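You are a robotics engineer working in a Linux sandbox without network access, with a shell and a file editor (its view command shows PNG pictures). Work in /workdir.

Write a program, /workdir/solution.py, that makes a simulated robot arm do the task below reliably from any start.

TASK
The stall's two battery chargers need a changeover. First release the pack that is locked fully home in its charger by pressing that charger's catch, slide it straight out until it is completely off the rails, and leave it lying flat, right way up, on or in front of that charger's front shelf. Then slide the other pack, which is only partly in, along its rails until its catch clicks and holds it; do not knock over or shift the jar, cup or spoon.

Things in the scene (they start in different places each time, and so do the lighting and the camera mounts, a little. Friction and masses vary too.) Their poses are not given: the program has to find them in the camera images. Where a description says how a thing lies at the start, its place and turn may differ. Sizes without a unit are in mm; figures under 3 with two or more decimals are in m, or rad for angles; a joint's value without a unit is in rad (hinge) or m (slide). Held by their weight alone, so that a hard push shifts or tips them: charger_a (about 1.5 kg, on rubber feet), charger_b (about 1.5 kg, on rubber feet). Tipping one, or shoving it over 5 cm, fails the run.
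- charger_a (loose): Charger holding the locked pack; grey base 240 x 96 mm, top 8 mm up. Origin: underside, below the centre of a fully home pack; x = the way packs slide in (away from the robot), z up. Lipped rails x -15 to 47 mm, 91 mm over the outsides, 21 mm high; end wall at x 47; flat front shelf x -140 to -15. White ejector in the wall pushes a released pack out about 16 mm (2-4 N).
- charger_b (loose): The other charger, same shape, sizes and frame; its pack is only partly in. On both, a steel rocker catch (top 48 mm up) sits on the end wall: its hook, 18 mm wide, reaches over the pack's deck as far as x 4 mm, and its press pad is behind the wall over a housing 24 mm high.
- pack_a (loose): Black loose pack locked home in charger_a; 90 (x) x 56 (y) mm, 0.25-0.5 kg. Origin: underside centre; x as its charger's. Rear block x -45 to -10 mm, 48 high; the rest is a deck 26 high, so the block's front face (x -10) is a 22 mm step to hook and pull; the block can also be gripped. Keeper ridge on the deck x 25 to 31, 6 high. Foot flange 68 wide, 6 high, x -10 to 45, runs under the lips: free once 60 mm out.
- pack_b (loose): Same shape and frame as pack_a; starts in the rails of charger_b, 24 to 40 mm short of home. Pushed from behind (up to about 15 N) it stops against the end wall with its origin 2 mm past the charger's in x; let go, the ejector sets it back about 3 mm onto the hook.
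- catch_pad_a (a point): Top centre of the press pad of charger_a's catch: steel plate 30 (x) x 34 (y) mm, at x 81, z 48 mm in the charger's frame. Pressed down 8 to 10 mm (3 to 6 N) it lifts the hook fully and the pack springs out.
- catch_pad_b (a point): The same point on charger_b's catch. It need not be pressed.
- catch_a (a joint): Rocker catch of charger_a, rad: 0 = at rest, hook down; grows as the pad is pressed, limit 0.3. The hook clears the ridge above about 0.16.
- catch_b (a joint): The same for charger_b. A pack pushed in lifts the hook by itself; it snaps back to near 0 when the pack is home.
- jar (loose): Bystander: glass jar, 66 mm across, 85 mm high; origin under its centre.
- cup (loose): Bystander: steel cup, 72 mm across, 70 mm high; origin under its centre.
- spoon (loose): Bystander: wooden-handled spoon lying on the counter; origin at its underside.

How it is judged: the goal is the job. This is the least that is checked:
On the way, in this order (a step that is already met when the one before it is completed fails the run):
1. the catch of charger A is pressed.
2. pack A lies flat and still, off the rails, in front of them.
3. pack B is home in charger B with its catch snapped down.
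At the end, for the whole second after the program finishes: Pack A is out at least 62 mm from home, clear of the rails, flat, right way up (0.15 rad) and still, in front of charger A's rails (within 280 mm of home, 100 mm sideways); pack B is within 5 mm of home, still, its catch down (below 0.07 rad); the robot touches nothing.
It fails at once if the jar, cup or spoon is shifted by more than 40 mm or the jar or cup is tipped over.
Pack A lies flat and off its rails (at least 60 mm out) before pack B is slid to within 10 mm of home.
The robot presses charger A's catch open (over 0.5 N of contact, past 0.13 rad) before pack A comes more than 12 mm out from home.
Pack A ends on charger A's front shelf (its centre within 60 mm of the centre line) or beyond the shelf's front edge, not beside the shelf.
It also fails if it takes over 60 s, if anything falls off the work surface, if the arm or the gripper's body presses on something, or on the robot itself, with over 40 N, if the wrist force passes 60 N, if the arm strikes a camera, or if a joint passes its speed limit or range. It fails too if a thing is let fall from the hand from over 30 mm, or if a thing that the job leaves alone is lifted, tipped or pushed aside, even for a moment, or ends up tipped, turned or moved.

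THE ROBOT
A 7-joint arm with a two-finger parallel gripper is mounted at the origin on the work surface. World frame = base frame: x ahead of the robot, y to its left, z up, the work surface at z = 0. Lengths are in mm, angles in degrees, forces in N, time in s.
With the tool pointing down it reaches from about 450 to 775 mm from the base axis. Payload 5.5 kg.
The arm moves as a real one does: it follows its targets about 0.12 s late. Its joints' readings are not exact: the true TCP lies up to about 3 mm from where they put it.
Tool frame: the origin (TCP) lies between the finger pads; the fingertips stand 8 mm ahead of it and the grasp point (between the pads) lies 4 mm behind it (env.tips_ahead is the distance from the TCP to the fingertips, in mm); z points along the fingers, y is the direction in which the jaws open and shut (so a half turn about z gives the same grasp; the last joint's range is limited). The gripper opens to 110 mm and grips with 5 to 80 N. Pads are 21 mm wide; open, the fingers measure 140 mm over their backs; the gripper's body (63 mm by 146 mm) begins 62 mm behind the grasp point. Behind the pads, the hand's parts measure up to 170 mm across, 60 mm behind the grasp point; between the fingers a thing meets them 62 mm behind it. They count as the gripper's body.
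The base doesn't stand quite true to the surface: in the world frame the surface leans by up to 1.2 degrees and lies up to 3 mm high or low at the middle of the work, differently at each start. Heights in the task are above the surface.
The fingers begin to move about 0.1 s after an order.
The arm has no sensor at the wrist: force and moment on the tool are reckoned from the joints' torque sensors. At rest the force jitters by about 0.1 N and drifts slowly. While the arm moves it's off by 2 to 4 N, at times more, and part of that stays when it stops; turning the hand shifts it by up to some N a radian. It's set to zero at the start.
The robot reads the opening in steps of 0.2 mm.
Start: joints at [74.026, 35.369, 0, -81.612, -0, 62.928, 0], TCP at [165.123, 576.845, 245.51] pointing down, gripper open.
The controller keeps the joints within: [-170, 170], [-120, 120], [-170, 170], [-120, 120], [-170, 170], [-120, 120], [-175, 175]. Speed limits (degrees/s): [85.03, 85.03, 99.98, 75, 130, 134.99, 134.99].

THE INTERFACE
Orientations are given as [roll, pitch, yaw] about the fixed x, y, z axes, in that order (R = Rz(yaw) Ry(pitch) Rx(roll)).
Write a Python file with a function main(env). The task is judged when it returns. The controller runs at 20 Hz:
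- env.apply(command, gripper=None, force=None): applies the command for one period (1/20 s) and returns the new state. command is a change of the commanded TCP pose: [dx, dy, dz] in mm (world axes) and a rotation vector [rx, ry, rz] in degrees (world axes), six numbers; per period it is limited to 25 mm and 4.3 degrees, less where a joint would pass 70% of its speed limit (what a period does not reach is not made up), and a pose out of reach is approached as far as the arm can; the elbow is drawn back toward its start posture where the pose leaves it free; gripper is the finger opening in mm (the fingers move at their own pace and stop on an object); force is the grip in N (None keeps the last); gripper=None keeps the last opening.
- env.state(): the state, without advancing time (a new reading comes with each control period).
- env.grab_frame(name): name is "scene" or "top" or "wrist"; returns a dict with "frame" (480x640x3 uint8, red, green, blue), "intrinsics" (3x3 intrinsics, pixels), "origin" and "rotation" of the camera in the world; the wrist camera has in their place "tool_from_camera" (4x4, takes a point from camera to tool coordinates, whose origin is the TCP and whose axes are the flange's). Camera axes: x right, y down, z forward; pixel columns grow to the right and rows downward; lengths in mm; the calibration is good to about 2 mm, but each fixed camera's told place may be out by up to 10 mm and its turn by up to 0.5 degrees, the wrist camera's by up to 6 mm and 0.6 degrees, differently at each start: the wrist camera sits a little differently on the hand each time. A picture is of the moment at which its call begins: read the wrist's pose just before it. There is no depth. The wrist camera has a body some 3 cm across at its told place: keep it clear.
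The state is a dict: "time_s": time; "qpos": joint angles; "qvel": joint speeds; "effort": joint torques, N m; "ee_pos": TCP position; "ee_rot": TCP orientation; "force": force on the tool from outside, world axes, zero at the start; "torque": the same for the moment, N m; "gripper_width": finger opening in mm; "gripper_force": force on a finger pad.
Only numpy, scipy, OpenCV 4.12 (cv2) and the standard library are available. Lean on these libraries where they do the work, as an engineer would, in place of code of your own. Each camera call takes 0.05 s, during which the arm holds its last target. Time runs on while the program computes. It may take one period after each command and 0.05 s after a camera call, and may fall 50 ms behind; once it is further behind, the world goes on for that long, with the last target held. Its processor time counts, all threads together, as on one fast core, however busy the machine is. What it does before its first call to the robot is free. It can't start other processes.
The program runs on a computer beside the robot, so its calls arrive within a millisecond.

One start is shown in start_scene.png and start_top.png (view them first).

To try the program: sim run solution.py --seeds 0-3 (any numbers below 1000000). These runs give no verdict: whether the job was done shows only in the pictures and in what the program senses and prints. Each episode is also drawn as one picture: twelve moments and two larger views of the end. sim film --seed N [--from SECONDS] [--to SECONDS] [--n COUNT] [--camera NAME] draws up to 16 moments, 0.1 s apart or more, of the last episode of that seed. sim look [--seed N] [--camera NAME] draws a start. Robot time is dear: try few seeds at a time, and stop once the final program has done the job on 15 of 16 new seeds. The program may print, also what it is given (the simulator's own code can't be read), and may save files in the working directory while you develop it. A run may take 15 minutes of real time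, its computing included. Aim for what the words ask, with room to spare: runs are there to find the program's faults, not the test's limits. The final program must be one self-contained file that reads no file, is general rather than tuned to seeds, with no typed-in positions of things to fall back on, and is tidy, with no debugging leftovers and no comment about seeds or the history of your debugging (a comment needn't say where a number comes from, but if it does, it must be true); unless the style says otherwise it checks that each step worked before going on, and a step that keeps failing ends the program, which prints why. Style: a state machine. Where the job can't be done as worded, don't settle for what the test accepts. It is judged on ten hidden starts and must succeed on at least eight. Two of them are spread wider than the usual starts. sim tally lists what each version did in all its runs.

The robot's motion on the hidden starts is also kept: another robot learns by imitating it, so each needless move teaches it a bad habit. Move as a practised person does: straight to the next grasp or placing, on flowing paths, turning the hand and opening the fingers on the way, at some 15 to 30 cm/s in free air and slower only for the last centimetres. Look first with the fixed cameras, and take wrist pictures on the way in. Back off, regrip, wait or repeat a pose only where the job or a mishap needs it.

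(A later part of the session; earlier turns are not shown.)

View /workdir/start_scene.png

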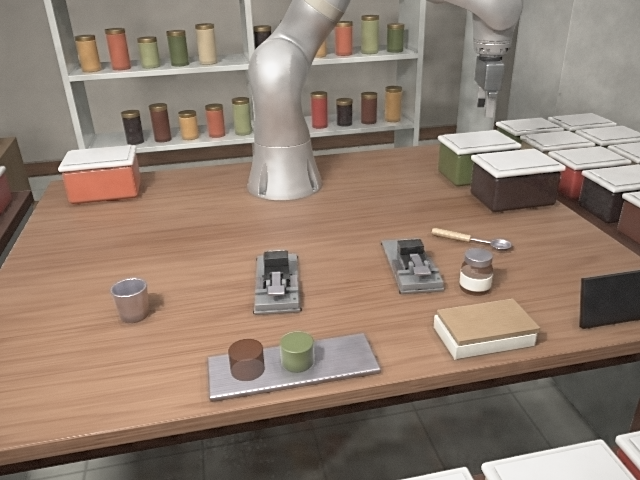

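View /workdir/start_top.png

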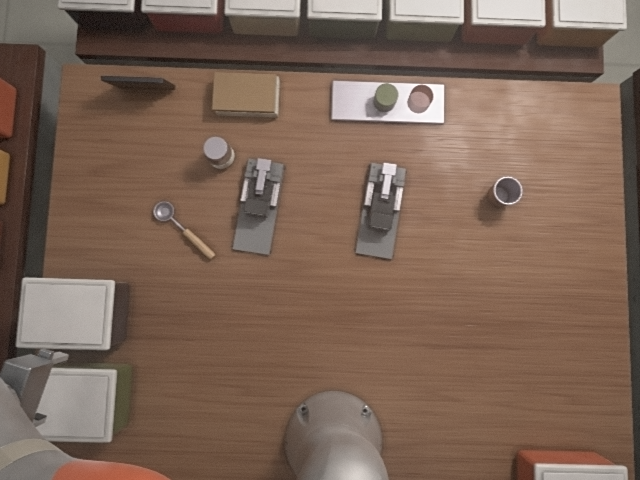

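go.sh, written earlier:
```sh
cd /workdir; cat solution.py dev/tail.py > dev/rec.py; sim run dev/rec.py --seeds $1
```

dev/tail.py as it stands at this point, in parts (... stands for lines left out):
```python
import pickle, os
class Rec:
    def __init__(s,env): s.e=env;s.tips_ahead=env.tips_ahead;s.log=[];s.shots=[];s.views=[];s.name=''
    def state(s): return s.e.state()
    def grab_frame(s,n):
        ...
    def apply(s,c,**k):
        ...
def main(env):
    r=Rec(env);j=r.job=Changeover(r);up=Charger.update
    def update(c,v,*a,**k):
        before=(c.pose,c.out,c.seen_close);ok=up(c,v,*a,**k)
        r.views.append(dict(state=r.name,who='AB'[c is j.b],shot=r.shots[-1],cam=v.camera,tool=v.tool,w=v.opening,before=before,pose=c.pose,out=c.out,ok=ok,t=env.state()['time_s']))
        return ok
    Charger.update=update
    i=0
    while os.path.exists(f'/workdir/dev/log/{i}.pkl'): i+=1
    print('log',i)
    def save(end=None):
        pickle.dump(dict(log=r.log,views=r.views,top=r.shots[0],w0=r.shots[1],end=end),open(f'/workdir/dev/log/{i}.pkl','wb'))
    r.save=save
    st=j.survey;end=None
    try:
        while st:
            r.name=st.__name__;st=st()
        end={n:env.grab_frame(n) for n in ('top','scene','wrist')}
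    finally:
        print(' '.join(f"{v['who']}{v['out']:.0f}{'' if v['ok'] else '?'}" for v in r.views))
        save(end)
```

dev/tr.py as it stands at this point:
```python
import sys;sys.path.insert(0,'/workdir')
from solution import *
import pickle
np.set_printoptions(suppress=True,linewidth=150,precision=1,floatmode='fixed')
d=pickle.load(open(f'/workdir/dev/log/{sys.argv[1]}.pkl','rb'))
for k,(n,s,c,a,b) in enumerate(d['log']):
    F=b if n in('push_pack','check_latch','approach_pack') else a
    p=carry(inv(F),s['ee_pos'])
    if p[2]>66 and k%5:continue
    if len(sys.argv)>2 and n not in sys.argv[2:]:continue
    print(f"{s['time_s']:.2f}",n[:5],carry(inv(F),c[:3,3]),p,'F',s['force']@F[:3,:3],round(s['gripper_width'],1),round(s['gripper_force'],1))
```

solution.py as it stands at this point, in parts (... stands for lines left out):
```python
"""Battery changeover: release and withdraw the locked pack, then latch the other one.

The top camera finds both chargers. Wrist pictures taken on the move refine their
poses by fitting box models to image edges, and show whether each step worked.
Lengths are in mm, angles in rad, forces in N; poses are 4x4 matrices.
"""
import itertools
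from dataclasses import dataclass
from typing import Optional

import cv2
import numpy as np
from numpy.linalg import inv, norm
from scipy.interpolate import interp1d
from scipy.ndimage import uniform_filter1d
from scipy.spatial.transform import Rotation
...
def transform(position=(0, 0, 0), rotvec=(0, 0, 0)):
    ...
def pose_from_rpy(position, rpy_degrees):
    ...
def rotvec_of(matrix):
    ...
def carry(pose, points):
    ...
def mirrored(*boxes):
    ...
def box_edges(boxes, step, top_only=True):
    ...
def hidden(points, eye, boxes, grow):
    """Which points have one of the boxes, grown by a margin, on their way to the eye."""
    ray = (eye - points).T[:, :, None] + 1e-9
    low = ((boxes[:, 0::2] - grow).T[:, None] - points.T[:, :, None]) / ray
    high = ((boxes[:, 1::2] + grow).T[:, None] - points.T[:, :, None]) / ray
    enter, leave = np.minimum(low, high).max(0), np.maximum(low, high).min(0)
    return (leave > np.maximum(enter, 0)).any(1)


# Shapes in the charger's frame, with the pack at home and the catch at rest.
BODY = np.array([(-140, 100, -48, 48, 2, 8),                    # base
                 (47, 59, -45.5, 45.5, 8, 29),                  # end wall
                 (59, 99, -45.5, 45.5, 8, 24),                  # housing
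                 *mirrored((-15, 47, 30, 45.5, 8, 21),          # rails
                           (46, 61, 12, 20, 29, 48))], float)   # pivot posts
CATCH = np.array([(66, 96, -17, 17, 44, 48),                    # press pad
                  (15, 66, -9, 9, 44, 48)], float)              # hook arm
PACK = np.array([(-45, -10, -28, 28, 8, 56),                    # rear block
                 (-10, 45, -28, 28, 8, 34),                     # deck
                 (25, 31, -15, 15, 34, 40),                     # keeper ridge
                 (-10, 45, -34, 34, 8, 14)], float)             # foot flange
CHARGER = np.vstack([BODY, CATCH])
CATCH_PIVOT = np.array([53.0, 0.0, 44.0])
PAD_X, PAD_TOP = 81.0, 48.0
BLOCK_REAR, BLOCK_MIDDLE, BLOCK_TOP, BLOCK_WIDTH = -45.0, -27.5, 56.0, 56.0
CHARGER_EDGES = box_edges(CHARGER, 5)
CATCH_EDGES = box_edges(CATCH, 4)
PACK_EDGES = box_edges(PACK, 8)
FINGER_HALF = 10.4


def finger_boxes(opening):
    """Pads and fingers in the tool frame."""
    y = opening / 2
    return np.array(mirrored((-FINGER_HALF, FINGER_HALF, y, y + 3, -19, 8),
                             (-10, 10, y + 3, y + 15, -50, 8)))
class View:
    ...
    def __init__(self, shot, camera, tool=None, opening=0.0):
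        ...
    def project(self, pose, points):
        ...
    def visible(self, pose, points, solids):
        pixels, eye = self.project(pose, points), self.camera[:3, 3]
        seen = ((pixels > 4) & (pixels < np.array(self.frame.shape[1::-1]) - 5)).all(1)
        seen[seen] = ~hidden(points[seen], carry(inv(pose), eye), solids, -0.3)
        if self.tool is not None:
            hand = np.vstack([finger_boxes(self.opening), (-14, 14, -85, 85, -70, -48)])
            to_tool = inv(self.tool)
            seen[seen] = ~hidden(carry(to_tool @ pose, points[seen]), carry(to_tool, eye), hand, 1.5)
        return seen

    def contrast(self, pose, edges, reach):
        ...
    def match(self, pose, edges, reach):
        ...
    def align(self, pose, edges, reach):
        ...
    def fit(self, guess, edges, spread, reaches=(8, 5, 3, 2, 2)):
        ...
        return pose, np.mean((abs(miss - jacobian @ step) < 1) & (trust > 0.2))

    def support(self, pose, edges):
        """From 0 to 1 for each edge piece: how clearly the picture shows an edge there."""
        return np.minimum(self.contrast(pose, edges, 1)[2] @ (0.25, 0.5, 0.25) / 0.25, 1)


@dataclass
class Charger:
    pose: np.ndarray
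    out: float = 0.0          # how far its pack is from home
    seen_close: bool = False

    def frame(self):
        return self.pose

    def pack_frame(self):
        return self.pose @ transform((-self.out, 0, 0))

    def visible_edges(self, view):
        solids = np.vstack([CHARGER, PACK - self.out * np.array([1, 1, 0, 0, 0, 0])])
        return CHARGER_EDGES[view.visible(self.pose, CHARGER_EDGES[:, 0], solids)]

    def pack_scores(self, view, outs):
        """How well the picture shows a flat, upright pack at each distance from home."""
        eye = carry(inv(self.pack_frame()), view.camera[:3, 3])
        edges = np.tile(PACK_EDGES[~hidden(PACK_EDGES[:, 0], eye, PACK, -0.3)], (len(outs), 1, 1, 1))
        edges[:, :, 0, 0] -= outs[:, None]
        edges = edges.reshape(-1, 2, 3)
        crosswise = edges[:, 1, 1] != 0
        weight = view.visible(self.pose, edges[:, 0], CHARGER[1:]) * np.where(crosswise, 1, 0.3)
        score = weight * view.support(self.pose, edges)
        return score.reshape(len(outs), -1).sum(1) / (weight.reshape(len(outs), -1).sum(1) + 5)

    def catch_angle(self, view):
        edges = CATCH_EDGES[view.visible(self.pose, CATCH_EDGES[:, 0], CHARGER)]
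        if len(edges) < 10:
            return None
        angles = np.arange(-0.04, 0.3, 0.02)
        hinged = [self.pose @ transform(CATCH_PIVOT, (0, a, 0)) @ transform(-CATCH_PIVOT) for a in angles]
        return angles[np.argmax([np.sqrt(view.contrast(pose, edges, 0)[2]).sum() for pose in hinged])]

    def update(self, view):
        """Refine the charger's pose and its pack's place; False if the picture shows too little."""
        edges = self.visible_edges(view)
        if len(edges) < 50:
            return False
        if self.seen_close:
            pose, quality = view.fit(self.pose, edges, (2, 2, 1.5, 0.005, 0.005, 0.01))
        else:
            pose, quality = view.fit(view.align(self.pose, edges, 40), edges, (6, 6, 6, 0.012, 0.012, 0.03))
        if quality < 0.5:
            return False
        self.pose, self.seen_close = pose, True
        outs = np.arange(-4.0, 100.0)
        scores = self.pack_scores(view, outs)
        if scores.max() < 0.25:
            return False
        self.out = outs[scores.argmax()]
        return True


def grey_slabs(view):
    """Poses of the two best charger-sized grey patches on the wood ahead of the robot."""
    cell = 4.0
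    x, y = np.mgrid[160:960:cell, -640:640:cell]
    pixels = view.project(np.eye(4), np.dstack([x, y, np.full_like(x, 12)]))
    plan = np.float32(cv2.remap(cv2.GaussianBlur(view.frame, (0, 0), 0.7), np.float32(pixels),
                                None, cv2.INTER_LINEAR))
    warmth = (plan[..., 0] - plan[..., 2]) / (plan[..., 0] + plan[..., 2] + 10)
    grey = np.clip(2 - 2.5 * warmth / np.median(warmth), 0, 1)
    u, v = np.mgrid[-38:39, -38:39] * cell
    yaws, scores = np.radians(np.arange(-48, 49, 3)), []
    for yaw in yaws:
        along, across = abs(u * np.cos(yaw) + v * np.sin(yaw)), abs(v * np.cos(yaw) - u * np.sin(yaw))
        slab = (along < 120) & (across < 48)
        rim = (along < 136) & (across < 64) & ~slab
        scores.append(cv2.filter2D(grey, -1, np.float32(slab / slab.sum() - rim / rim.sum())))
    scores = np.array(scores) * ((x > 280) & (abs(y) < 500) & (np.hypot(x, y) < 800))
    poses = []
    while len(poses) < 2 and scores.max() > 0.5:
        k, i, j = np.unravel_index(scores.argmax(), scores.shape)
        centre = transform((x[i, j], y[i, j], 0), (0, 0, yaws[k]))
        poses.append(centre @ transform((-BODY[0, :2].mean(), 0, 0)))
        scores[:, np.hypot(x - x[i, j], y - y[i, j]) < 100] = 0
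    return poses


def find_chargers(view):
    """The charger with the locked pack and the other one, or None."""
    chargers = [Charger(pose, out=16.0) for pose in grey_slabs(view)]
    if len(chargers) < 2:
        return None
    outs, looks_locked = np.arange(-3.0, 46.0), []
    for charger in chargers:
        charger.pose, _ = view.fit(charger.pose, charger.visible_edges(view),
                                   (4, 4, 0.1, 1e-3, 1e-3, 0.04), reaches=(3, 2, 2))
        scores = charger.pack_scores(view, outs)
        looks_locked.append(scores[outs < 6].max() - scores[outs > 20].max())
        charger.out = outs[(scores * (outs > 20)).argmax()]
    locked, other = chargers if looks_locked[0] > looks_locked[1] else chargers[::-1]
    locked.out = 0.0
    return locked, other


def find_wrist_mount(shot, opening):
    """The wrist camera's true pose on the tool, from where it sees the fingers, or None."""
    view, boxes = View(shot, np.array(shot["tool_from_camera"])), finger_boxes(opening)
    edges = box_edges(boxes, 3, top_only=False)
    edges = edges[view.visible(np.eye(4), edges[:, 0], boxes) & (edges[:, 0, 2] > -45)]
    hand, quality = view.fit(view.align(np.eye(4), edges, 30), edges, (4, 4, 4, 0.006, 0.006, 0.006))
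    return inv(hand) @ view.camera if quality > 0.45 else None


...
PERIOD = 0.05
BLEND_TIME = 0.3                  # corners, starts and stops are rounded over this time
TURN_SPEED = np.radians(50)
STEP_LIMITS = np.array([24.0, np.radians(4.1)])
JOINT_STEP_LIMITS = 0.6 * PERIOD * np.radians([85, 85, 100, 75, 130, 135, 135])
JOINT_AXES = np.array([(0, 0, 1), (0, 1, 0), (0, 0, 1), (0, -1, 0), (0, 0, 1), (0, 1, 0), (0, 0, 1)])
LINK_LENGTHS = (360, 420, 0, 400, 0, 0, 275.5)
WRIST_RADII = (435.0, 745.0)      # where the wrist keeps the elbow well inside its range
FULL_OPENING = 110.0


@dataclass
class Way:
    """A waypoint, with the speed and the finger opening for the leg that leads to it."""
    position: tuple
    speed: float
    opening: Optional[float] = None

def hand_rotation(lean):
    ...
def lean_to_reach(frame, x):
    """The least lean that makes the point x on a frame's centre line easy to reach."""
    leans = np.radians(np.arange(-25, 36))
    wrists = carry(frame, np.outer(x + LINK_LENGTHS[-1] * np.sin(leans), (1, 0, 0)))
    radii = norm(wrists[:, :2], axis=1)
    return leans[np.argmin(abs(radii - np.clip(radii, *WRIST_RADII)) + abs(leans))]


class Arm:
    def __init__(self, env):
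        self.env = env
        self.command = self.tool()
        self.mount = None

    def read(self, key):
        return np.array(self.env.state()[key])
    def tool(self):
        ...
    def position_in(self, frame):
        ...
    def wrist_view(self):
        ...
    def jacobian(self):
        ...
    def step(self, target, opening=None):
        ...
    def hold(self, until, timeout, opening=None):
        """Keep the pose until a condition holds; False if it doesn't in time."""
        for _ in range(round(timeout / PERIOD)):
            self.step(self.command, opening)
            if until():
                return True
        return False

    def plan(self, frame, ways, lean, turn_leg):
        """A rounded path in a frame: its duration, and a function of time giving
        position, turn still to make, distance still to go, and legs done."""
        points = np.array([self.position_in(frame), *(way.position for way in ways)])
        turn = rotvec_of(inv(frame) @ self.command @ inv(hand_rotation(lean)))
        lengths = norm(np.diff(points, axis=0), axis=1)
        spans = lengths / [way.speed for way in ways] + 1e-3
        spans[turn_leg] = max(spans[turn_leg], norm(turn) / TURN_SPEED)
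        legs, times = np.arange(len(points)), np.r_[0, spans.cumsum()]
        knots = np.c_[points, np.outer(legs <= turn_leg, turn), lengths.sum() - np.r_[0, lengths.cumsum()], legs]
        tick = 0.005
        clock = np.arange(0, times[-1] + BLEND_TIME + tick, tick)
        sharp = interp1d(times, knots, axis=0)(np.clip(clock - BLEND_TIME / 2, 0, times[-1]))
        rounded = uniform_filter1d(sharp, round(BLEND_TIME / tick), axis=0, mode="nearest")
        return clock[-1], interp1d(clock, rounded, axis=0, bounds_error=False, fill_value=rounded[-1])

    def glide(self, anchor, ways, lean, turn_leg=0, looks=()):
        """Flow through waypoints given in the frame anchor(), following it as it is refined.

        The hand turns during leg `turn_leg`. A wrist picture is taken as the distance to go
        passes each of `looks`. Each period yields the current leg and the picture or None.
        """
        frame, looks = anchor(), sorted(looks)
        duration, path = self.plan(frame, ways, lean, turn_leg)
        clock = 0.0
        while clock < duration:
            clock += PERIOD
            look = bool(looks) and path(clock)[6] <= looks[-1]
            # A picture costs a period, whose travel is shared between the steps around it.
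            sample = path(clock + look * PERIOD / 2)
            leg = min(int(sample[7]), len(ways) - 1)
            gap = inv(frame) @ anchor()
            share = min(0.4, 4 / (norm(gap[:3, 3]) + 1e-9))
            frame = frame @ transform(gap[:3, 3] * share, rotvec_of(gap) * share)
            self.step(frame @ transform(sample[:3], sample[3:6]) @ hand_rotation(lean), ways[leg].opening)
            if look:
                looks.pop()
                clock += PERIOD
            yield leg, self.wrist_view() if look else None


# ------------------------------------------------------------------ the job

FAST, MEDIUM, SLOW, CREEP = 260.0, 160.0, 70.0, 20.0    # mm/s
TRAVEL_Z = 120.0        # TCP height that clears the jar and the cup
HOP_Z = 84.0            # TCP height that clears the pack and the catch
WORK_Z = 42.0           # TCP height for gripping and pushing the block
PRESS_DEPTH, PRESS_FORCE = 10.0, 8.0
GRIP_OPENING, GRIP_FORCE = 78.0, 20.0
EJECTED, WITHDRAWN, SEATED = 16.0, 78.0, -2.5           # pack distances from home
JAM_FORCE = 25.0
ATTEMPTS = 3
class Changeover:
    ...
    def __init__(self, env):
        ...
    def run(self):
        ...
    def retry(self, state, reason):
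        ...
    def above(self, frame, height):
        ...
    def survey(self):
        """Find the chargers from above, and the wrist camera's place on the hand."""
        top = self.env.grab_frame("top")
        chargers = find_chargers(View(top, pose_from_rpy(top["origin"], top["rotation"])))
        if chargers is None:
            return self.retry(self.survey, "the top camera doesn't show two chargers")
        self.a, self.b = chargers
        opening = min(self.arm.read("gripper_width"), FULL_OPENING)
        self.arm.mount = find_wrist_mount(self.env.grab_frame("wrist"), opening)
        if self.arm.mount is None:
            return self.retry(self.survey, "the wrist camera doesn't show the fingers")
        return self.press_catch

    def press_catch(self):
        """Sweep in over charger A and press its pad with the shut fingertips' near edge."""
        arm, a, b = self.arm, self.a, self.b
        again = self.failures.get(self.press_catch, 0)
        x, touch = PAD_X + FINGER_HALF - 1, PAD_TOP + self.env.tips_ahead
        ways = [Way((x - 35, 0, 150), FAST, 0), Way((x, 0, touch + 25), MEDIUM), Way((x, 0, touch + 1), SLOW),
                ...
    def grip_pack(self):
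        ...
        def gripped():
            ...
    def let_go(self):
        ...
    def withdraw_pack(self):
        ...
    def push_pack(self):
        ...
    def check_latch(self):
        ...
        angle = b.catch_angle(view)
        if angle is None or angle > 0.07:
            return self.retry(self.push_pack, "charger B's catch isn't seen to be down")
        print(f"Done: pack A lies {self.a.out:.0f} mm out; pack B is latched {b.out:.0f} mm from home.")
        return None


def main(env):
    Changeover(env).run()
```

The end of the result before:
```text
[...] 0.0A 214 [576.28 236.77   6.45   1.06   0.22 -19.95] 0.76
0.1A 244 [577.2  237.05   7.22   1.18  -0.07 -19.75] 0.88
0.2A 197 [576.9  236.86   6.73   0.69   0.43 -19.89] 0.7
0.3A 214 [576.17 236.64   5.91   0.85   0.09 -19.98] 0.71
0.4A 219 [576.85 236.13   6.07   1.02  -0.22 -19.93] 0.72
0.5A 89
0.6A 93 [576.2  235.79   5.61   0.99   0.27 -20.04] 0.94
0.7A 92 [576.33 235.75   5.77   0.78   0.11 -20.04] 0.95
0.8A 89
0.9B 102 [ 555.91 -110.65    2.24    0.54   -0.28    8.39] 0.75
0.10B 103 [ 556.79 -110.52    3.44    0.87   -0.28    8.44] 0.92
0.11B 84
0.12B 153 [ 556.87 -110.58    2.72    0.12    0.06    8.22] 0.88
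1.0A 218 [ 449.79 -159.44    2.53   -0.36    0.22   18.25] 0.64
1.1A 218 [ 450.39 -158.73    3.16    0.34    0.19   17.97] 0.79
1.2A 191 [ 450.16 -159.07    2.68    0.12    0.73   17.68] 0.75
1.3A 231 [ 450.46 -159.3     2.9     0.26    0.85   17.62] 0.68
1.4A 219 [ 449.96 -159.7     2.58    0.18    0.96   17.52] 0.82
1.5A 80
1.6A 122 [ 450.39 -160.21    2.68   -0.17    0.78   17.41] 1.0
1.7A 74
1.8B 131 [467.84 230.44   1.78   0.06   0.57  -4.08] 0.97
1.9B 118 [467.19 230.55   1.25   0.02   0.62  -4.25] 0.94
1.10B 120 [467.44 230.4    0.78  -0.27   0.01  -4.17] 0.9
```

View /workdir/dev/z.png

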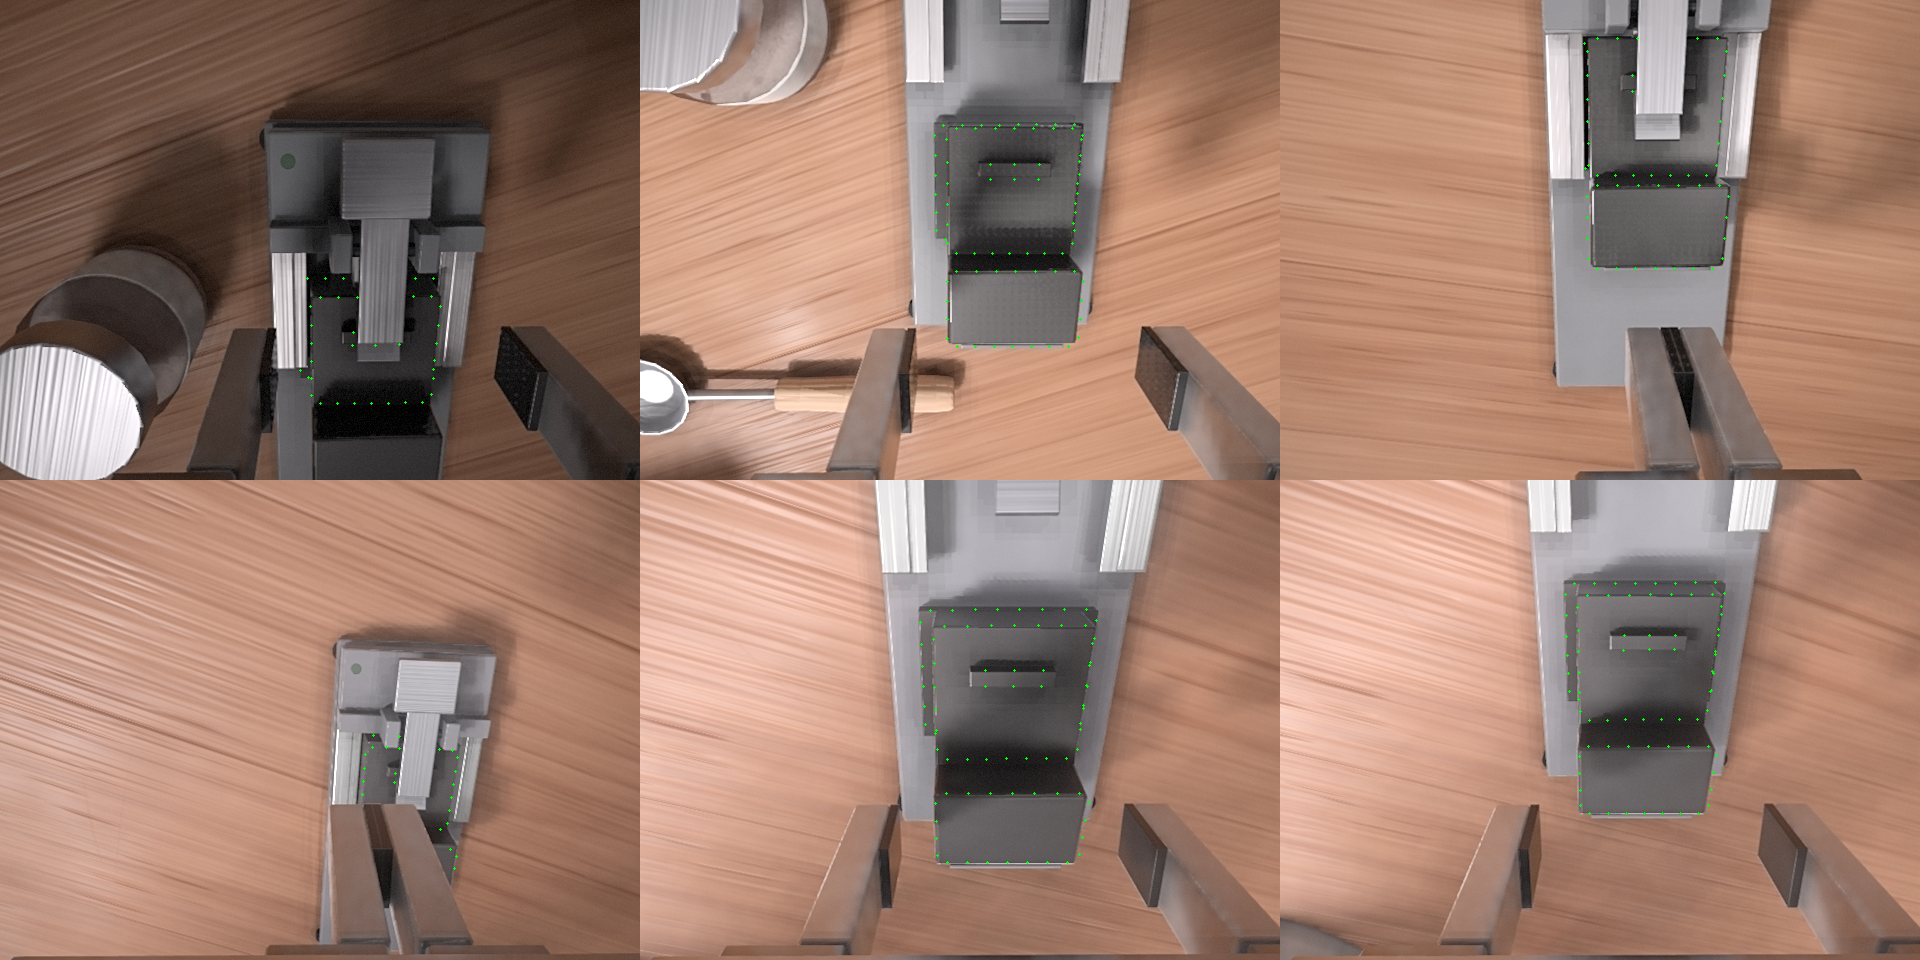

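```bash
cd /workdir; python3 - <<'E'
s=open('solution.py').read()
def rep(a,b):
    global s
    assert s.count(a)==1,a
    s=s.replace(a,b)
def between(a,b,new):
    global s
    i=s.index(a);j=s.index(b,i);s=s[:i]+new+s[j:]
between('# Shapes in the charger','PACK = np.array','''# Shapes in the charger's frame, with the pack at home and the catch at rest.
# The base and the pad are drawn a little undersize, as their edges appear in pictures.
BODY = np.array([(-139.5, 99.5, -47.5, 47.5, 2, 8),                 # base
                 (47, 58.5, -45.5, 45.5, 8, 29),                    # end wall
                 (58.5, 99, -45, 45, 8, 24),                        # housing
                 *mirrored((-15, 47, 30, 45.5, 8, 21),              # rails
                           (45.5, 61.5, 12, 21, 29, 47.5))])        # pivot posts
CATCH = np.array([(66.5, 95.5, -16.5, 16.5, 44, 48),                # press pad
                  (15.5, 66.5, -9, 9, 44, 47.5)])                   # hook arm
''')
between('PACK = np.array','CHARGER = ','''PACK = np.array([(-45, -10, -28, 28, 8, 56),                        # rear block
                 (-10, 45, -28, 28, 8, 34),                         # deck
                 (25, 31, -15, 15, 34, 40),                         # keeper ridge
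                 (-10, 45, -34, 34, 8, 14)], float)                 # foot flange
''')
rep("FINGER_HALF = 10.4\n","OUTS = np.arange(-4.0, 100.0)     # the distances from home at which a pack is looked for\nFINGER_HALF = 10.4\n")
between('@dataclass\nclass Charger','    def frame(self)','''class Charger:
    """What is known of one charger: its pose, and how far `out` from home its pack is."""

    def __init__(self, pose):
        self.pose, self.seen_close = pose, False
        self.expect(0.0)

    def expect(self, out):
        """Assume a place for the pack, and forget the earlier pictures of it."""
        self.out, self.sightings = out, []

''')
between('    def pack_scores','    def catch_angle','''    def pack_scores(self, view):
        """How well the picture shows a flat, upright pack at each of OUTS."""
        eye = carry(inv(self.pack_frame()), view.camera[:3, 3])
        edges = np.tile(PACK_EDGES[~hidden(PACK_EDGES[:, 0], eye, PACK, -0.3)], (len(OUTS), 1, 1, 1))
        edges[:, :, 0, 0] -= OUTS[:, None]
        edges = edges.reshape(-1, 2, 3)
        crosswise = edges[:, 1, 1] != 0
        weight = view.visible(self.pose, edges[:, 0], CHARGER[1:]) * np.where(crosswise, 1, 0.3)
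        score = weight * view.support(self.pose, edges)
        return score.reshape(len(OUTS), -1).sum(1) / (weight.reshape(len(OUTS), -1).sum(1) + 5)

''')
between('    def update(self','def grey_slabs','''    def update(self, view):
        """Refine the pose and the pack's place from a wrist picture, as far as it shows them."""
        edges = self.visible_edges(view)
        if len(edges) >= 60:
            if self.seen_close:
                guess, spread = self.pose, (2, 2, 1.5, 0.007, 0.007, 0.01)
            else:
                guess, spread = view.align(self.pose, edges, 40), (6, 6, 6, 0.02, 0.02, 0.03)
            pose, quality = view.fit(guess, edges, spread)
            if quality > 0.5:
                self.pose, self.seen_close = pose, True
        if self.seen_close:
            scores = self.pack_scores(view)
            if scores.max() > 0.22:
                self.sightings.append(scores)
                self.out = OUTS[np.sum(self.sightings, axis=0).argmax()]


''')
between('    chargers = [Charger(pose, out','def find_wrist_mount','''    chargers = [Charger(pose) for pose in grey_slabs(view)]
    if len(chargers) < 2:
        return None
    home, partly_in, looks_locked = OUTS < 6, (OUTS > 20) & (OUTS < 46), []
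    for charger in chargers:
        charger.pose, _ = view.fit(charger.pose, charger.visible_edges(view),
                                   (4, 4, 0.1, 1e-3, 1e-3, 0.04), reaches=(3, 2, 2))
        scores = charger.pack_scores(view)
        looks_locked.append(scores[home].max() - scores[partly_in].max())
        charger.expect(OUTS[(scores * partly_in).argmax()])
    locked, other = chargers if looks_locked[0] > looks_locked[1] else chargers[::-1]
    locked.expect(0.0)
    return locked, other


''')
rep("WRIST_RADII = (435.0, 745.0)      # where the wrist keeps the elbow well inside its range\n",
"WORK_RADII = (440.0, 745.0)       # the wrist's distance from the base axis for easy work\nLEAST_RADIUS = 430.0              # any nearer, and the elbow comes close to its limit\n")
rep("*WRIST_RADII","*WORK_RADII")
rep('''class Arm:
''','''def skirt_base(frame, positions, rotations):
    """Bend a path given in a frame outward wherever the wrist would pass too near the base."""
    wrists = carry(frame, positions - rotations.apply((0, 0, LINK_LENGTHS[-1]))) * (1, 1, 0)
    radii = norm(wrists, axis=1, keepdims=True)
    return positions + (wrists / radii * np.maximum(LEAST_RADIUS - radii, 0)) @ frame[:3, :3]


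class Arm:
    """Sends the arm along rounded paths, keeping count of the pose it has been commanded."""

''')
rep("FULL_OPENING = 110.0\n","FULL_OPENING, GRIP_FORCE = 110.0, 20.0\n")
rep('''        rounded = uniform''','''        rotations = Rotation.from_rotvec(sharp[:, 3:6]) * Rotation.from_matrix(hand_rotation(lean)[:3, :3])
        sharp[:, :3] = skirt_base(frame, sharp[:, :3], rotations)
        rounded = uniform''')
rep('''    def plan(self''','''    def halt(self):
        """Come to rest; if the arm is not where it was sent, go on from where it is."""
        self.hold(lambda: abs(self.read("qvel")).max() < 0.5, 0.6)
        if norm(self.read("ee_pos") - self.command[:3, 3]) > 3:
            self.command = self.tool()

    def plan(self''')
between("        clock = 0.0\n        while","            clock += PERIOD","        clock, behind = 0.0, False\n        while clock < duration or behind:\n")
between("            gap = inv(frame)","            if look:",'''            gap = inv(frame) @ anchor()
            size = norm(gap[:3, 3]) + 1e-9
            share = min(size, 0.4 + 0.3 * size, 4) / size
            frame = frame @ transform(gap[:3, 3] * share, rotvec_of(gap) * share)
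            target = frame @ transform(sample[:3], sample[3:6]) @ hand_rotation(lean)
            self.step(target, ways[leg].opening)
            behind = not np.allclose(self.command, target, atol=1e-3)
''')
between("FAST, MEDIUM","def main(env)",'''FAST, MEDIUM, GENTLE, SLOW, CREEP = 270.0, 170.0, 110.0, 65.0, 20.0    # mm/s
LOOK_Z = 150.0          # TCP height from which the wrist camera sees a whole charger
TRAVEL_Z = 120.0        # TCP height that clears the jar and the cup
HOP_Z = 84.0            # TCP height that clears the pack and the catch
WORK_Z = 42.0           # TCP height for gripping and pushing the block
GRIP_OPENING = 78.0
PRESS_DEPTH = 9.0
EJECTED, WITHDRAWN, SEATED = 16.0, 78.0, -1.5           # a pack's distance from home
PRESS_FORCE, JAM_FORCE = 8.0, 28.0
YIELD = 0.01            # mm per period by which the sliding hand gives way to 1 N
ATTEMPTS = 3


class Changeover:
    """The state machine. Each state does or checks one step and returns the next state.

    A move may run on through several states as `self.motion`, so that checks cost no stop.
    """

    def __init__(self, env):
        self.env, self.arm = env, Arm(env)
        self.a = self.b = self.motion = None
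        self.lean = 0.0
        self.press_depth, self.press_force, self.seated = PRESS_DEPTH, PRESS_FORCE, SEATED
        self.failures = Counter()

    def run(self):
        state = self.survey
        while state:
            state = state()

    def retry(self, state, reason):
        """The state that mends a failed step, or the end once that has been tried enough."""
        self.arm.halt()
        self.failures[reason] += 1
        if self.failures[reason] >= ATTEMPTS:
            print(f"Stopping: {reason}.")
            return None
        print(f"Trying again: {reason}.")
        return state

    def follow(self, charger, until_leg=None):
        """Carry on with the move up to a leg, using its pictures to locate a charger."""
        for leg, view in self.motion:
            if view:
                charger.update(view)
            if until_leg is not None and leg >= until_leg:
                break

    def above(self, frame, height):
        """The point straight over the hand, at least at the given height in a frame."""
        x, y, z = self.arm.position_in(frame)
        return x, y, max(z, height)

    def let_go(self):
        return self.arm.hold(lambda: self.arm.read("gripper_width") > BLOCK_WIDTH + 4, 1.0, GRIP_OPENING)

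    def pushing_x(self):
        """The TCP's x in a pack's frame as the fingers touch its rear; leaning, they meet its top edge."""
        return BLOCK_REAR - FINGER_HALF / np.cos(self.lean) - (BLOCK_TOP - WORK_Z) * np.tan(self.lean)

    def survey(self):
        """Find the chargers from above, and the wrist camera's place on the hand."""
        top = self.env.grab_frame("top")
        chargers = find_chargers(View(top, pose_from_rpy(top["origin"], top["rotation"])))
        if chargers is None:
            return self.retry(self.survey, "the top camera doesn't show two chargers")
        self.a, self.b = chargers
        opening = min(self.arm.read("gripper_width"), FULL_OPENING)
        self.arm.mount = find_wrist_mount(self.env.grab_frame("wrist"), opening)
        if self.arm.mount is None:
            return self.retry(self.survey, "the wrist camera doesn't show the fingers")
        return self.approach_catch

    def approach_catch(self):
        """Sweep in over charger A, aiming the shut fingertips' near edge at the pad's middle."""
        a, b = self.a, self.b
        x, touch = PAD_X + FINGER_HALF - 1, PAD_TOP + self.env.tips_ahead
        ways = [Way((x - 35, 0, LOOK_Z), FAST, 0),
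                Way((x, 0, touch + 22), MEDIUM),
                Way((x, 0, touch + 1), SLOW),
                Way((x, 0, touch - self.press_depth), CREEP)]
        self.lean, guess = lean_to_reach(a.pose, x), a.pose
        a.expect(0.0)
        self.motion = self.arm.glide(a.frame, ways, self.lean, looks=(210, 140, 70))
        self.follow(a, until_leg=2)
        if not a.seen_close:
            return self.retry(self.approach_catch, "the wrist camera doesn't show charger A")
        if not b.seen_close:
            # The top camera's error is much the same at both chargers.
            b.pose = transform((a.pose - guess)[:3, 3] * (1, 1, 0.5)) @ b.pose
        if 20 < a.out < 46:
            self.a, self.b = b, a
            return self.retry(self.approach_catch, "this charger's pack is not the locked one")
        return self.press_catch

    def press_catch(self):
        """Go on down until the pad is fully pressed."""
        free_force = self.arm.read("force")
        for leg, _ in self.motion:
            force = self.arm.read("force")
            if leg < 3 and self.arm.read("gripper_force") < 0.3:
                free_force = force
            if (force - free_force)[2] > self.press_force:
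                break
        self.a.expect(EJECTED)
        return self.approach_pack_a

    def approach_pack_a(self):
        """Hop over to pack A, and see on the way that it has sprung out."""
        a = self.a
        ways = [Way(self.above(a.pack_frame(), HOP_Z - 8), MEDIUM),
                Way((BLOCK_MIDDLE + 5, 0, HOP_Z), MEDIUM, GRIP_OPENING),
                Way((BLOCK_MIDDLE, 0, WORK_Z), GENTLE)]
        self.lean = lean_to_reach(a.pose, BLOCK_MIDDLE - WITHDRAWN)
        self.motion = self.arm.glide(a.pack_frame, ways, self.lean, turn_leg=1, looks=(90, 55))
        self.follow(a, until_leg=2)
        if not a.sightings:
            return self.retry(self.approach_pack_a, "the wrist camera doesn't show pack A")
        if a.out < 4:
            self.press_depth += 2
            self.press_force += 4
            return self.retry(self.approach_catch, "pack A is still locked")
        return self.grip_pack_a

    def grip_pack_a(self):
        """Go on down and close the fingers on the block."""
        def gripped():
            return (self.arm.read("gripper_force") > GRIP_FORCE / 2
                    and abs(self.arm.read("gripper_width") - BLOCK_WIDTH) < 4)

        self.follow(self.a)
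        if not self.arm.hold(gripped, 1.0, BLOCK_WIDTH - 12):
            self.let_go()
            return self.retry(self.approach_pack_a, "the fingers didn't close on pack A's block")
        return self.withdraw_pack_a

    def withdraw_pack_a(self):
        """Slide pack A straight out onto the shelf, giving way to the shelf and the rails."""
        arm, a = self.arm, self.a
        track, free_force = a.pose, arm.read("force")
        for _ in arm.glide(lambda: track, [Way((BLOCK_MIDDLE - WITHDRAWN, 0, WORK_Z), GENTLE)], self.lean):
            force = (arm.read("force") - free_force) @ track[:3, :3]
            if norm(force) > JAM_FORCE:
                self.let_go()
                a.expect(BLOCK_MIDDLE - arm.position_in(a.pose)[0])
                return self.retry(self.approach_pack_a, "pack A jams in its rails")
            track = track @ transform(force * (0, YIELD, YIELD))
        a.expect(WITHDRAWN)
        return self.release_pack_a

    def release_pack_a(self):
        """Let go and set off for pack B, seeing as the hand rises that pack A lies clear."""
        if not self.let_go():
            return self.retry(self.release_pack_a, "the fingers don't open")
        self.set_off_for_pack_b()
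        self.follow(self.a, until_leg=1)
        if not self.a.sightings or self.a.out < WITHDRAWN - 10:
            return self.retry(self.approach_pack_a, "pack A isn't seen lying clear of the rails")
        return self.approach_pack_b

    def set_off_for_pack_b(self):
        """Begin one move that goes up, across, down behind pack B and forward to its home."""
        b = self.b
        self.lean = max(0.0, lean_to_reach(b.pack_frame(), BLOCK_REAR - 30))
        touch = self.pushing_x()
        ways = [Way(self.above(b.pose, TRAVEL_Z), MEDIUM),
                Way((touch - b.out - 16, 0, TRAVEL_Z), FAST, 0),
                Way((touch - b.out - 16, 0, HOP_Z), MEDIUM),
                Way((touch - b.out - 16, 0, WORK_Z), GENTLE),
                Way((touch - 6, 0, WORK_Z), SLOW),
                Way((touch - self.seated, 0, WORK_Z), CREEP)]
        lengths = norm(np.diff([way.position for way in ways], axis=0), axis=1)
        risen, across = lengths.sum(), lengths[1:].sum()
        self.motion = self.arm.glide(b.frame, ways, self.lean, turn_leg=1,
                                     looks=(risen + 15, across + 60, across - 5))

    def return_to_pack_b(self):
        self.b.expect(self.b.out)
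        self.set_off_for_pack_b()
        return self.approach_pack_b

    def approach_pack_b(self):
        """Cross over, and see before going low that the fingers will pass behind pack B."""
        self.follow(self.b, until_leg=3)
        if not self.b.sightings:
            return self.retry(self.return_to_pack_b, "the wrist camera doesn't show pack B")
        if carry(inv(self.b.pack_frame()), self.arm.read("ee_pos"))[0] > self.pushing_x() - 4:
            return self.retry(self.return_to_pack_b, "the fingers are not behind pack B")
        return self.push_pack_b

    def push_pack_b(self):
        """Go on down and push pack B up to the end wall."""
        self.follow(self.b, until_leg=4)
        free_force = self.arm.read("force")
        for _ in self.motion:
            if norm(self.arm.read("force") - free_force) > JAM_FORCE:
                break
        self.b.expect(0.0)
        return self.check_latch

    def check_latch(self):
        """Lift the hand clear, and see that pack B stays home under a lowered catch."""
        arm, b = self.arm, self.b
        x = arm.position_in(b.pose)[0] - 10
        ways = [Way((x, 0, WORK_Z + 3), SLOW), Way((x, 0, TRAVEL_Z), MEDIUM)]
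        self.motion = arm.glide(b.frame, ways, self.lean)
        self.follow(b)
        view = arm.wrist_view()
        b.update(view)
        angle = b.catch_angle(view)
        # A hook that still rides on the ridge stands at 0.16 rad or more.
        if not b.sightings or b.out > 3 or angle is None or angle > 0.11:
            self.seated -= 1.5
            return self.retry(self.return_to_pack_b, "pack B isn't seen at home with its catch down")
        print(f"Done: pack A lies {self.a.out:.0f} mm out; pack B is {b.out:.0f} mm from home, "
              f"its catch at {angle:.2f} rad.")
        return None


''')
rep("import itertools\n","import itertools\nfrom collections import Counter\n")
open('solution.py','w').write(s)
t=open('dev/tail.py').read()
t=t.replace("ok=up(c,v,*a,**k)","n=len(c.sightings);up(c,v,*a,**k);ok=len(c.sightings)>n").replace("ok=ok,","ok=ok,fit=c.pose is not before[0],sc=np.mean(c.sightings,0) if ok else None,")
t=t.replace("""{'' if v['ok'] else '?'}\"""","""{'' if v['fit'] else '!'}"+(f"({v['sc'].max():.2f}/{v['sc'][abs(OUTS-v['out'])>4].max():.2f})" if v['ok'] else '?')""")
open('dev/tail.py','w').write(t)
E
sed -i "s/n in('push_pack','check_latch','approach_pack')/n.endswith('_b') or n=='check_latch'/" dev/tr.py
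cat > dev/sm.py <<'E'
import sys;sys.path.insert(0,'/workdir')
from solution import *
import pickle
np.set_printoptions(suppress=True,linewidth=170,precision=1)
I=[]
for l in range(int(sys.argv[1]),int(sys.argv[2])+1):
    d=pickle.load(open(f'/workdir/dev/log/{l}.pkl','rb'));L=d['log'];o=[]
    for name,k in(('press_catch',3),('withdraw_pack_a',3),('push_pack_b',4)):
        ix=[i for i,x in enumerate(L) if x[0]==name]
        if not ix:continue
        seg=L[ix[0]-3:ix[-1]+5];F=L[ix[-1]][k]
        P=np.array([carry(inv(F),x[1]['ee_pos']) for x in seg]);f=np.array([x[1]['force']@F[:3,:3] for x in seg]);f-=f[0]
        lean=np.degrees(-np.arcsin((inv(F)@L[ix[-1]][2])[0,2]))
        if name=='press_catch':o.append(f"press depth {56-P[:,2].min():.1f} F {f[:,2].max():.0f} lean {lean:.0f}")
        elif k==3:o.append(f"pull F {abs(f).max(0)} lean {lean:.0f}")
        else:
            t=np.radians(lean);o.append(f"push to {P[:,0].max()+45+10.4/np.cos(t)+14*np.tan(t):.1f} F {abs(f).max(0)} lean {lean:.0f}")
    V=d['views'];A=[v for v in V if v['who']=='A'];B=[v for v in V if v['who']=='B']
    print(l,' | '.join(o),'| shift',(A[-1]['pose']-A[-2]['pose'])[:2,3],(B[-1]['pose']-B[-2]['pose'])[:2,3] if len(B)>1 else '','q4',round(min(x[1]['qpos'][3] for x in L)),'topB',B[0]['before'][1] if B else '')
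    if d['end']:I.append(np.vstack([cv2.resize(d['end']['scene']['frame'][160:340,170:490,::-1],(480,270),interpolation=cv2.INTER_CUBIC),cv2.resize(d['end']['wrist']['frame'][:280,:,::-1],(480,210))]))
while len(I)%4:I.append(I[0]*0)
cv2.imwrite('/workdir/dev/z.png',np.vstack([np.hstack(I[i:i+4]) for i in range(0,len(I),4)]))
E
bash dev/go.sh 0-3; python3 dev/sm.py 2 5
```

View /workdir/dev/z.png

```text
seed 0: ran (13.4 s, 0.1 s of it while the program computed)
  peaks (forces smoothed over 0.04 s; joint_speed as a share of its limit): {'wrist_N': 15.27, 'joint_speed': 0.48}
  printed:
    log 2
    Done: pack A lies 77 mm out; pack B is 1 mm from home, its catch at 0.00 rad.
    A1(0.62/0.33) A2(0.59/0.30) A2(0.58/0.31) A16(0.47/0.40) A16(0.48/0.36) A77(0.58/0.29) B39(0.59/0.34) B39(0.53/0.31) B1(0.55/0.29)
seed 1: ran (13.96 s, 0.11 s of it while the program computed)
  peaks (forces smoothed over 0.04 s; joint_speed as a share of its limit): {'wrist_N': 12.13, 'joint_speed': 0.49}
  printed:
    log 2
    Done: pack A lies 78 mm out; pack B is 0 mm from home, its catch at 0.02 rad.
    A1(0.46/0.28) A1(0.42/0.25) A1(0.42/0.23) A16(0.46/0.40) A16(0.41/0.28) A78(0.42/0.29) B27(0.51/0.28) B27(0.49/0.26) B0(0.41/0.28)
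seed 2: ran (12.66 s, 0.11 s of it while the program computed)
  peaks (forces smoothed over 0.04 s; joint_speed as a share of its limit): {'wrist_N': 15.28, 'joint_speed': 0.52}
  printed:
    log 2
    Done: pack A lies 76 mm out; pack B is 1 mm from home, its catch at 0.06 rad.
    A0(0.53/0.26) A1(0.54/0.25) A1(0.54/0.26) A89!(0.58/0.48) A16(0.45/0.32) A76(0.64/0.38) B29(0.39/0.20) B29(0.40/0.20) B1(0.59/0.25)
seed 3: ran (13.74 s, 0.09 s of it while the program computed)
  peaks (forces smoothed over 0.04 s; joint_speed as a share of its limit): {'wrist_N': 29.62, 'joint_speed': 0.49}
  printed:
    log 2
    Done: pack A lies 78 mm out; pack B is 2 mm from home, its catch at -0.02 rad.
    A1(0.51/0.28) A2(0.40/0.26) A2(0.39/0.27) A71(0.40/0.40) A15(0.39/0.35) A78(0.54/0.33) B32(0.60/0.31) B32(0.55/0.32) B2(0.45/0.30)
seed 0 drawn, picture: /workdir/pics/film_21_0.png
seed 1 drawn, picture: /workdir/pics/film_21_1.png
seed 2 drawn, picture: /workdir/pics/film_21_2.png
seed 3 drawn, picture: /workdir/pics/film_21_3.png
4 run
2 press depth 8.5 F 5 lean -0 | pull F [5.9 1.7 6.5] lean -0 | push to 0.4 F [13.5  2.7  8.9] lean -0 | shift [ 0.1 -1. ] [-0.1  0.4] q4 -111 topB 29.0
Traceback (most recent call last):
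  File "/workdir/dev/sm.py", line 7, in <module>
    d=pickle.load(open(f'/workdir/dev/log/{l}.pkl','rb'));L=d['log'];o=[]
                  ~~~~^^^^^^^^^^^^^^^^^^^^^^^^^^^^^^^^^^
FileNotFoundError: [Errno 2] No such file or directory: '/workdir/dev/log/3.pkl'
```

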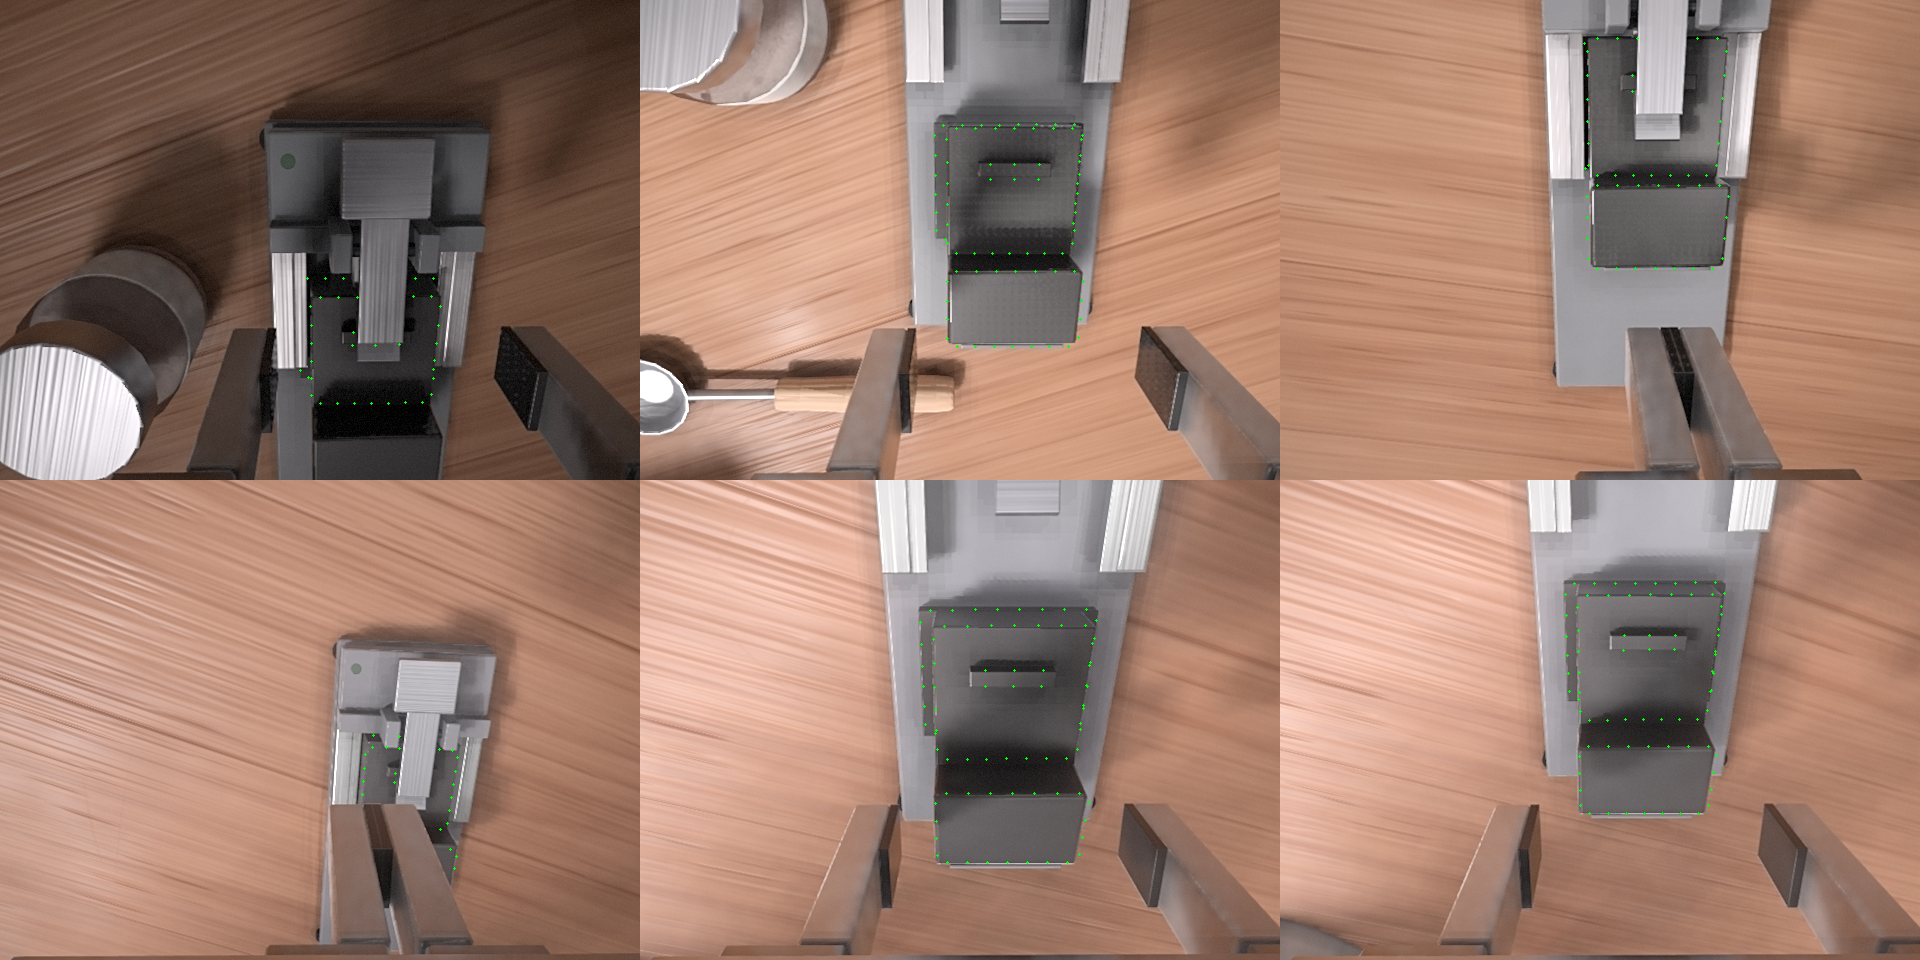

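```bash
cd /workdir; python3 - <<'E'
s=open('solution.py').read()
def rep(a,b):
    global s
    assert s.count(a)==1,a
    s=s.replace(a,b)
rep("np.vstack([finger_boxes(self.opening), (-14, 14, -85, 85, -70, -48)])","np.vstack([finger_boxes(self.opening), PALM])")
rep("FINGER_HALF = 10.4\n","FINGER_HALF = 10.4\nPALM = (-14, 14, -85, 85, -70, -57)     # in the tool frame; it hides the foot of wrist pictures\n")
rep("        self.out, self.sightings = out, []\n","        self.out, self.sightings = out, []\n        self.possible = OUTS <= max(PARTLY_IN[1], out + 25)\n")
rep("scores = self.pack_scores(view)\n            if","scores = self.pack_scores(view) * self.possible\n            if")
rep("FINGER_HALF = 10.4\n","PARTLY_IN = (20, 45)              # the range in which pack B may be seen at the start\nFINGER_HALF = 10.4\n")
rep("(OUTS > 20) & (OUTS < 46)","OUTS == np.clip(OUTS, *PARTLY_IN)")
rep("if 20 < a.out < 46:","if a.out >= PARTLY_IN[0]:")
rep("looks=(90, 55)","looks=(75, 50)")
open('solution.py','w').write(s)
t=open('dev/tail.py').read()
t=t.replace("""    while os.path.exists(f'/workdir/dev/log/{i}.pkl'): i+=1
""","""    while True:
        try: open(f'/workdir/dev/log/{i}.pkl','x').close();break
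        except FileExistsError: i+=1
""")
open('dev/tail.py','w').write(t)
E
bash dev/go.sh 3-6 | grep -v -E "drawn|printed"; python3 dev/sm.py 3 6
```

View /workdir/dev/z.png

```text
seed 3: ran (13.74 s, 0.09 s of it while the program computed)
  peaks (forces smoothed over 0.04 s; joint_speed as a share of its limit): {'wrist_N': 29.9, 'joint_speed': 0.49}
    log 3
    Done: pack A lies 78 mm out; pack B is 2 mm from home, its catch at 0.02 rad.
    A2(0.51/0.27) A2(0.46/0.27) A2(0.43/0.27) A15(0.37/0.28) A15(0.40/0.25) A78(0.50/0.25) B32(0.60/0.33) B32(0.55/0.34) B2(0.45/0.29)
seed 4: ran (13.09 s, 0.09 s of it while the program computed)
  peaks (forces smoothed over 0.04 s; joint_speed as a share of its limit): {'wrist_N': 14.22, 'joint_speed': 0.54}
    log 6
    Done: pack A lies 76 mm out; pack B is 1 mm from home, its catch at 0.00 rad.
    A1(0.52/0.24) A1(0.47/0.22) A2(0.43/0.22) A17(0.41/0.33) A17(0.41/0.24) A76(0.51/0.27) B27(0.45/0.25) B27(0.47/0.28) B1(0.48/0.28)
seed 5: ran (14.11 s, 0.11 s of it while the program computed)
  peaks (forces smoothed over 0.04 s; joint_speed as a share of its limit): {'wrist_N': 14.59, 'joint_speed': 0.63}
    log 4
    Done: pack A lies 77 mm out; pack B is 1 mm from home, its catch at -0.02 rad.
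    A1(0.61/0.28) A1(0.53/0.30) A2(0.51/0.33) A17(0.55/0.41) A17(0.55/0.31) A77(0.53/0.30) B25(0.60/0.34) B25(0.52/0.30) B1(0.49/0.28)
seed 6: ran (12.55 s, 0.1 s of it while the program computed)
  peaks (forces smoothed over 0.04 s; joint_speed as a share of its limit): {'wrist_N': 13.64, 'joint_speed': 0.45}
    log 5
    Done: pack A lies 77 mm out; pack B is 0 mm from home, its catch at 0.00 rad.
    A1(0.60/0.30) A1(0.63/0.30) A2(0.59/0.29) A17(0.65/0.40) A17(0.62/0.33) A77(0.67/0.37) B24(0.50/0.19) B24(0.48/0.19) B0(0.54/0.29)
4 run
3 press depth 8.5 F 12 lean -0 | pull F [3.3 2.  2.9] lean 7 | push to -0.6 F [24.2  2.9 19.3] lean -0 | shift [-0.4 -0.9] [-0.5  0.3] q4 -117 topB 31.0
4 press depth 8.5 F 5 lean -0 | pull F [3.3 1.8 6.9] lean -0 | push to 0.5 F [12.5  2.8  9. ] lean -0 | shift [-0.1 -1.1] [0.1 0. ] q4 -112 topB 23.0
5 press depth 8.4 F 4 lean -0 | pull F [4.9 2.1 7.2] lean -0 | push to 0.9 F [10.6  3.1  5.9] lean 0 | shift [-0.5 -0.7] [-0.2  0.1] q4 -113 topB 23.0
6 press depth 8.3 F 10 lean -0 | pull F [3.6 1.7 4.1] lean -0 | push to 0.9 F [12.7  3.2  7.8] lean 4 | shift [-0.2 -0.3] [-0.3 -0. ] q4 -114 topB 26.0
```

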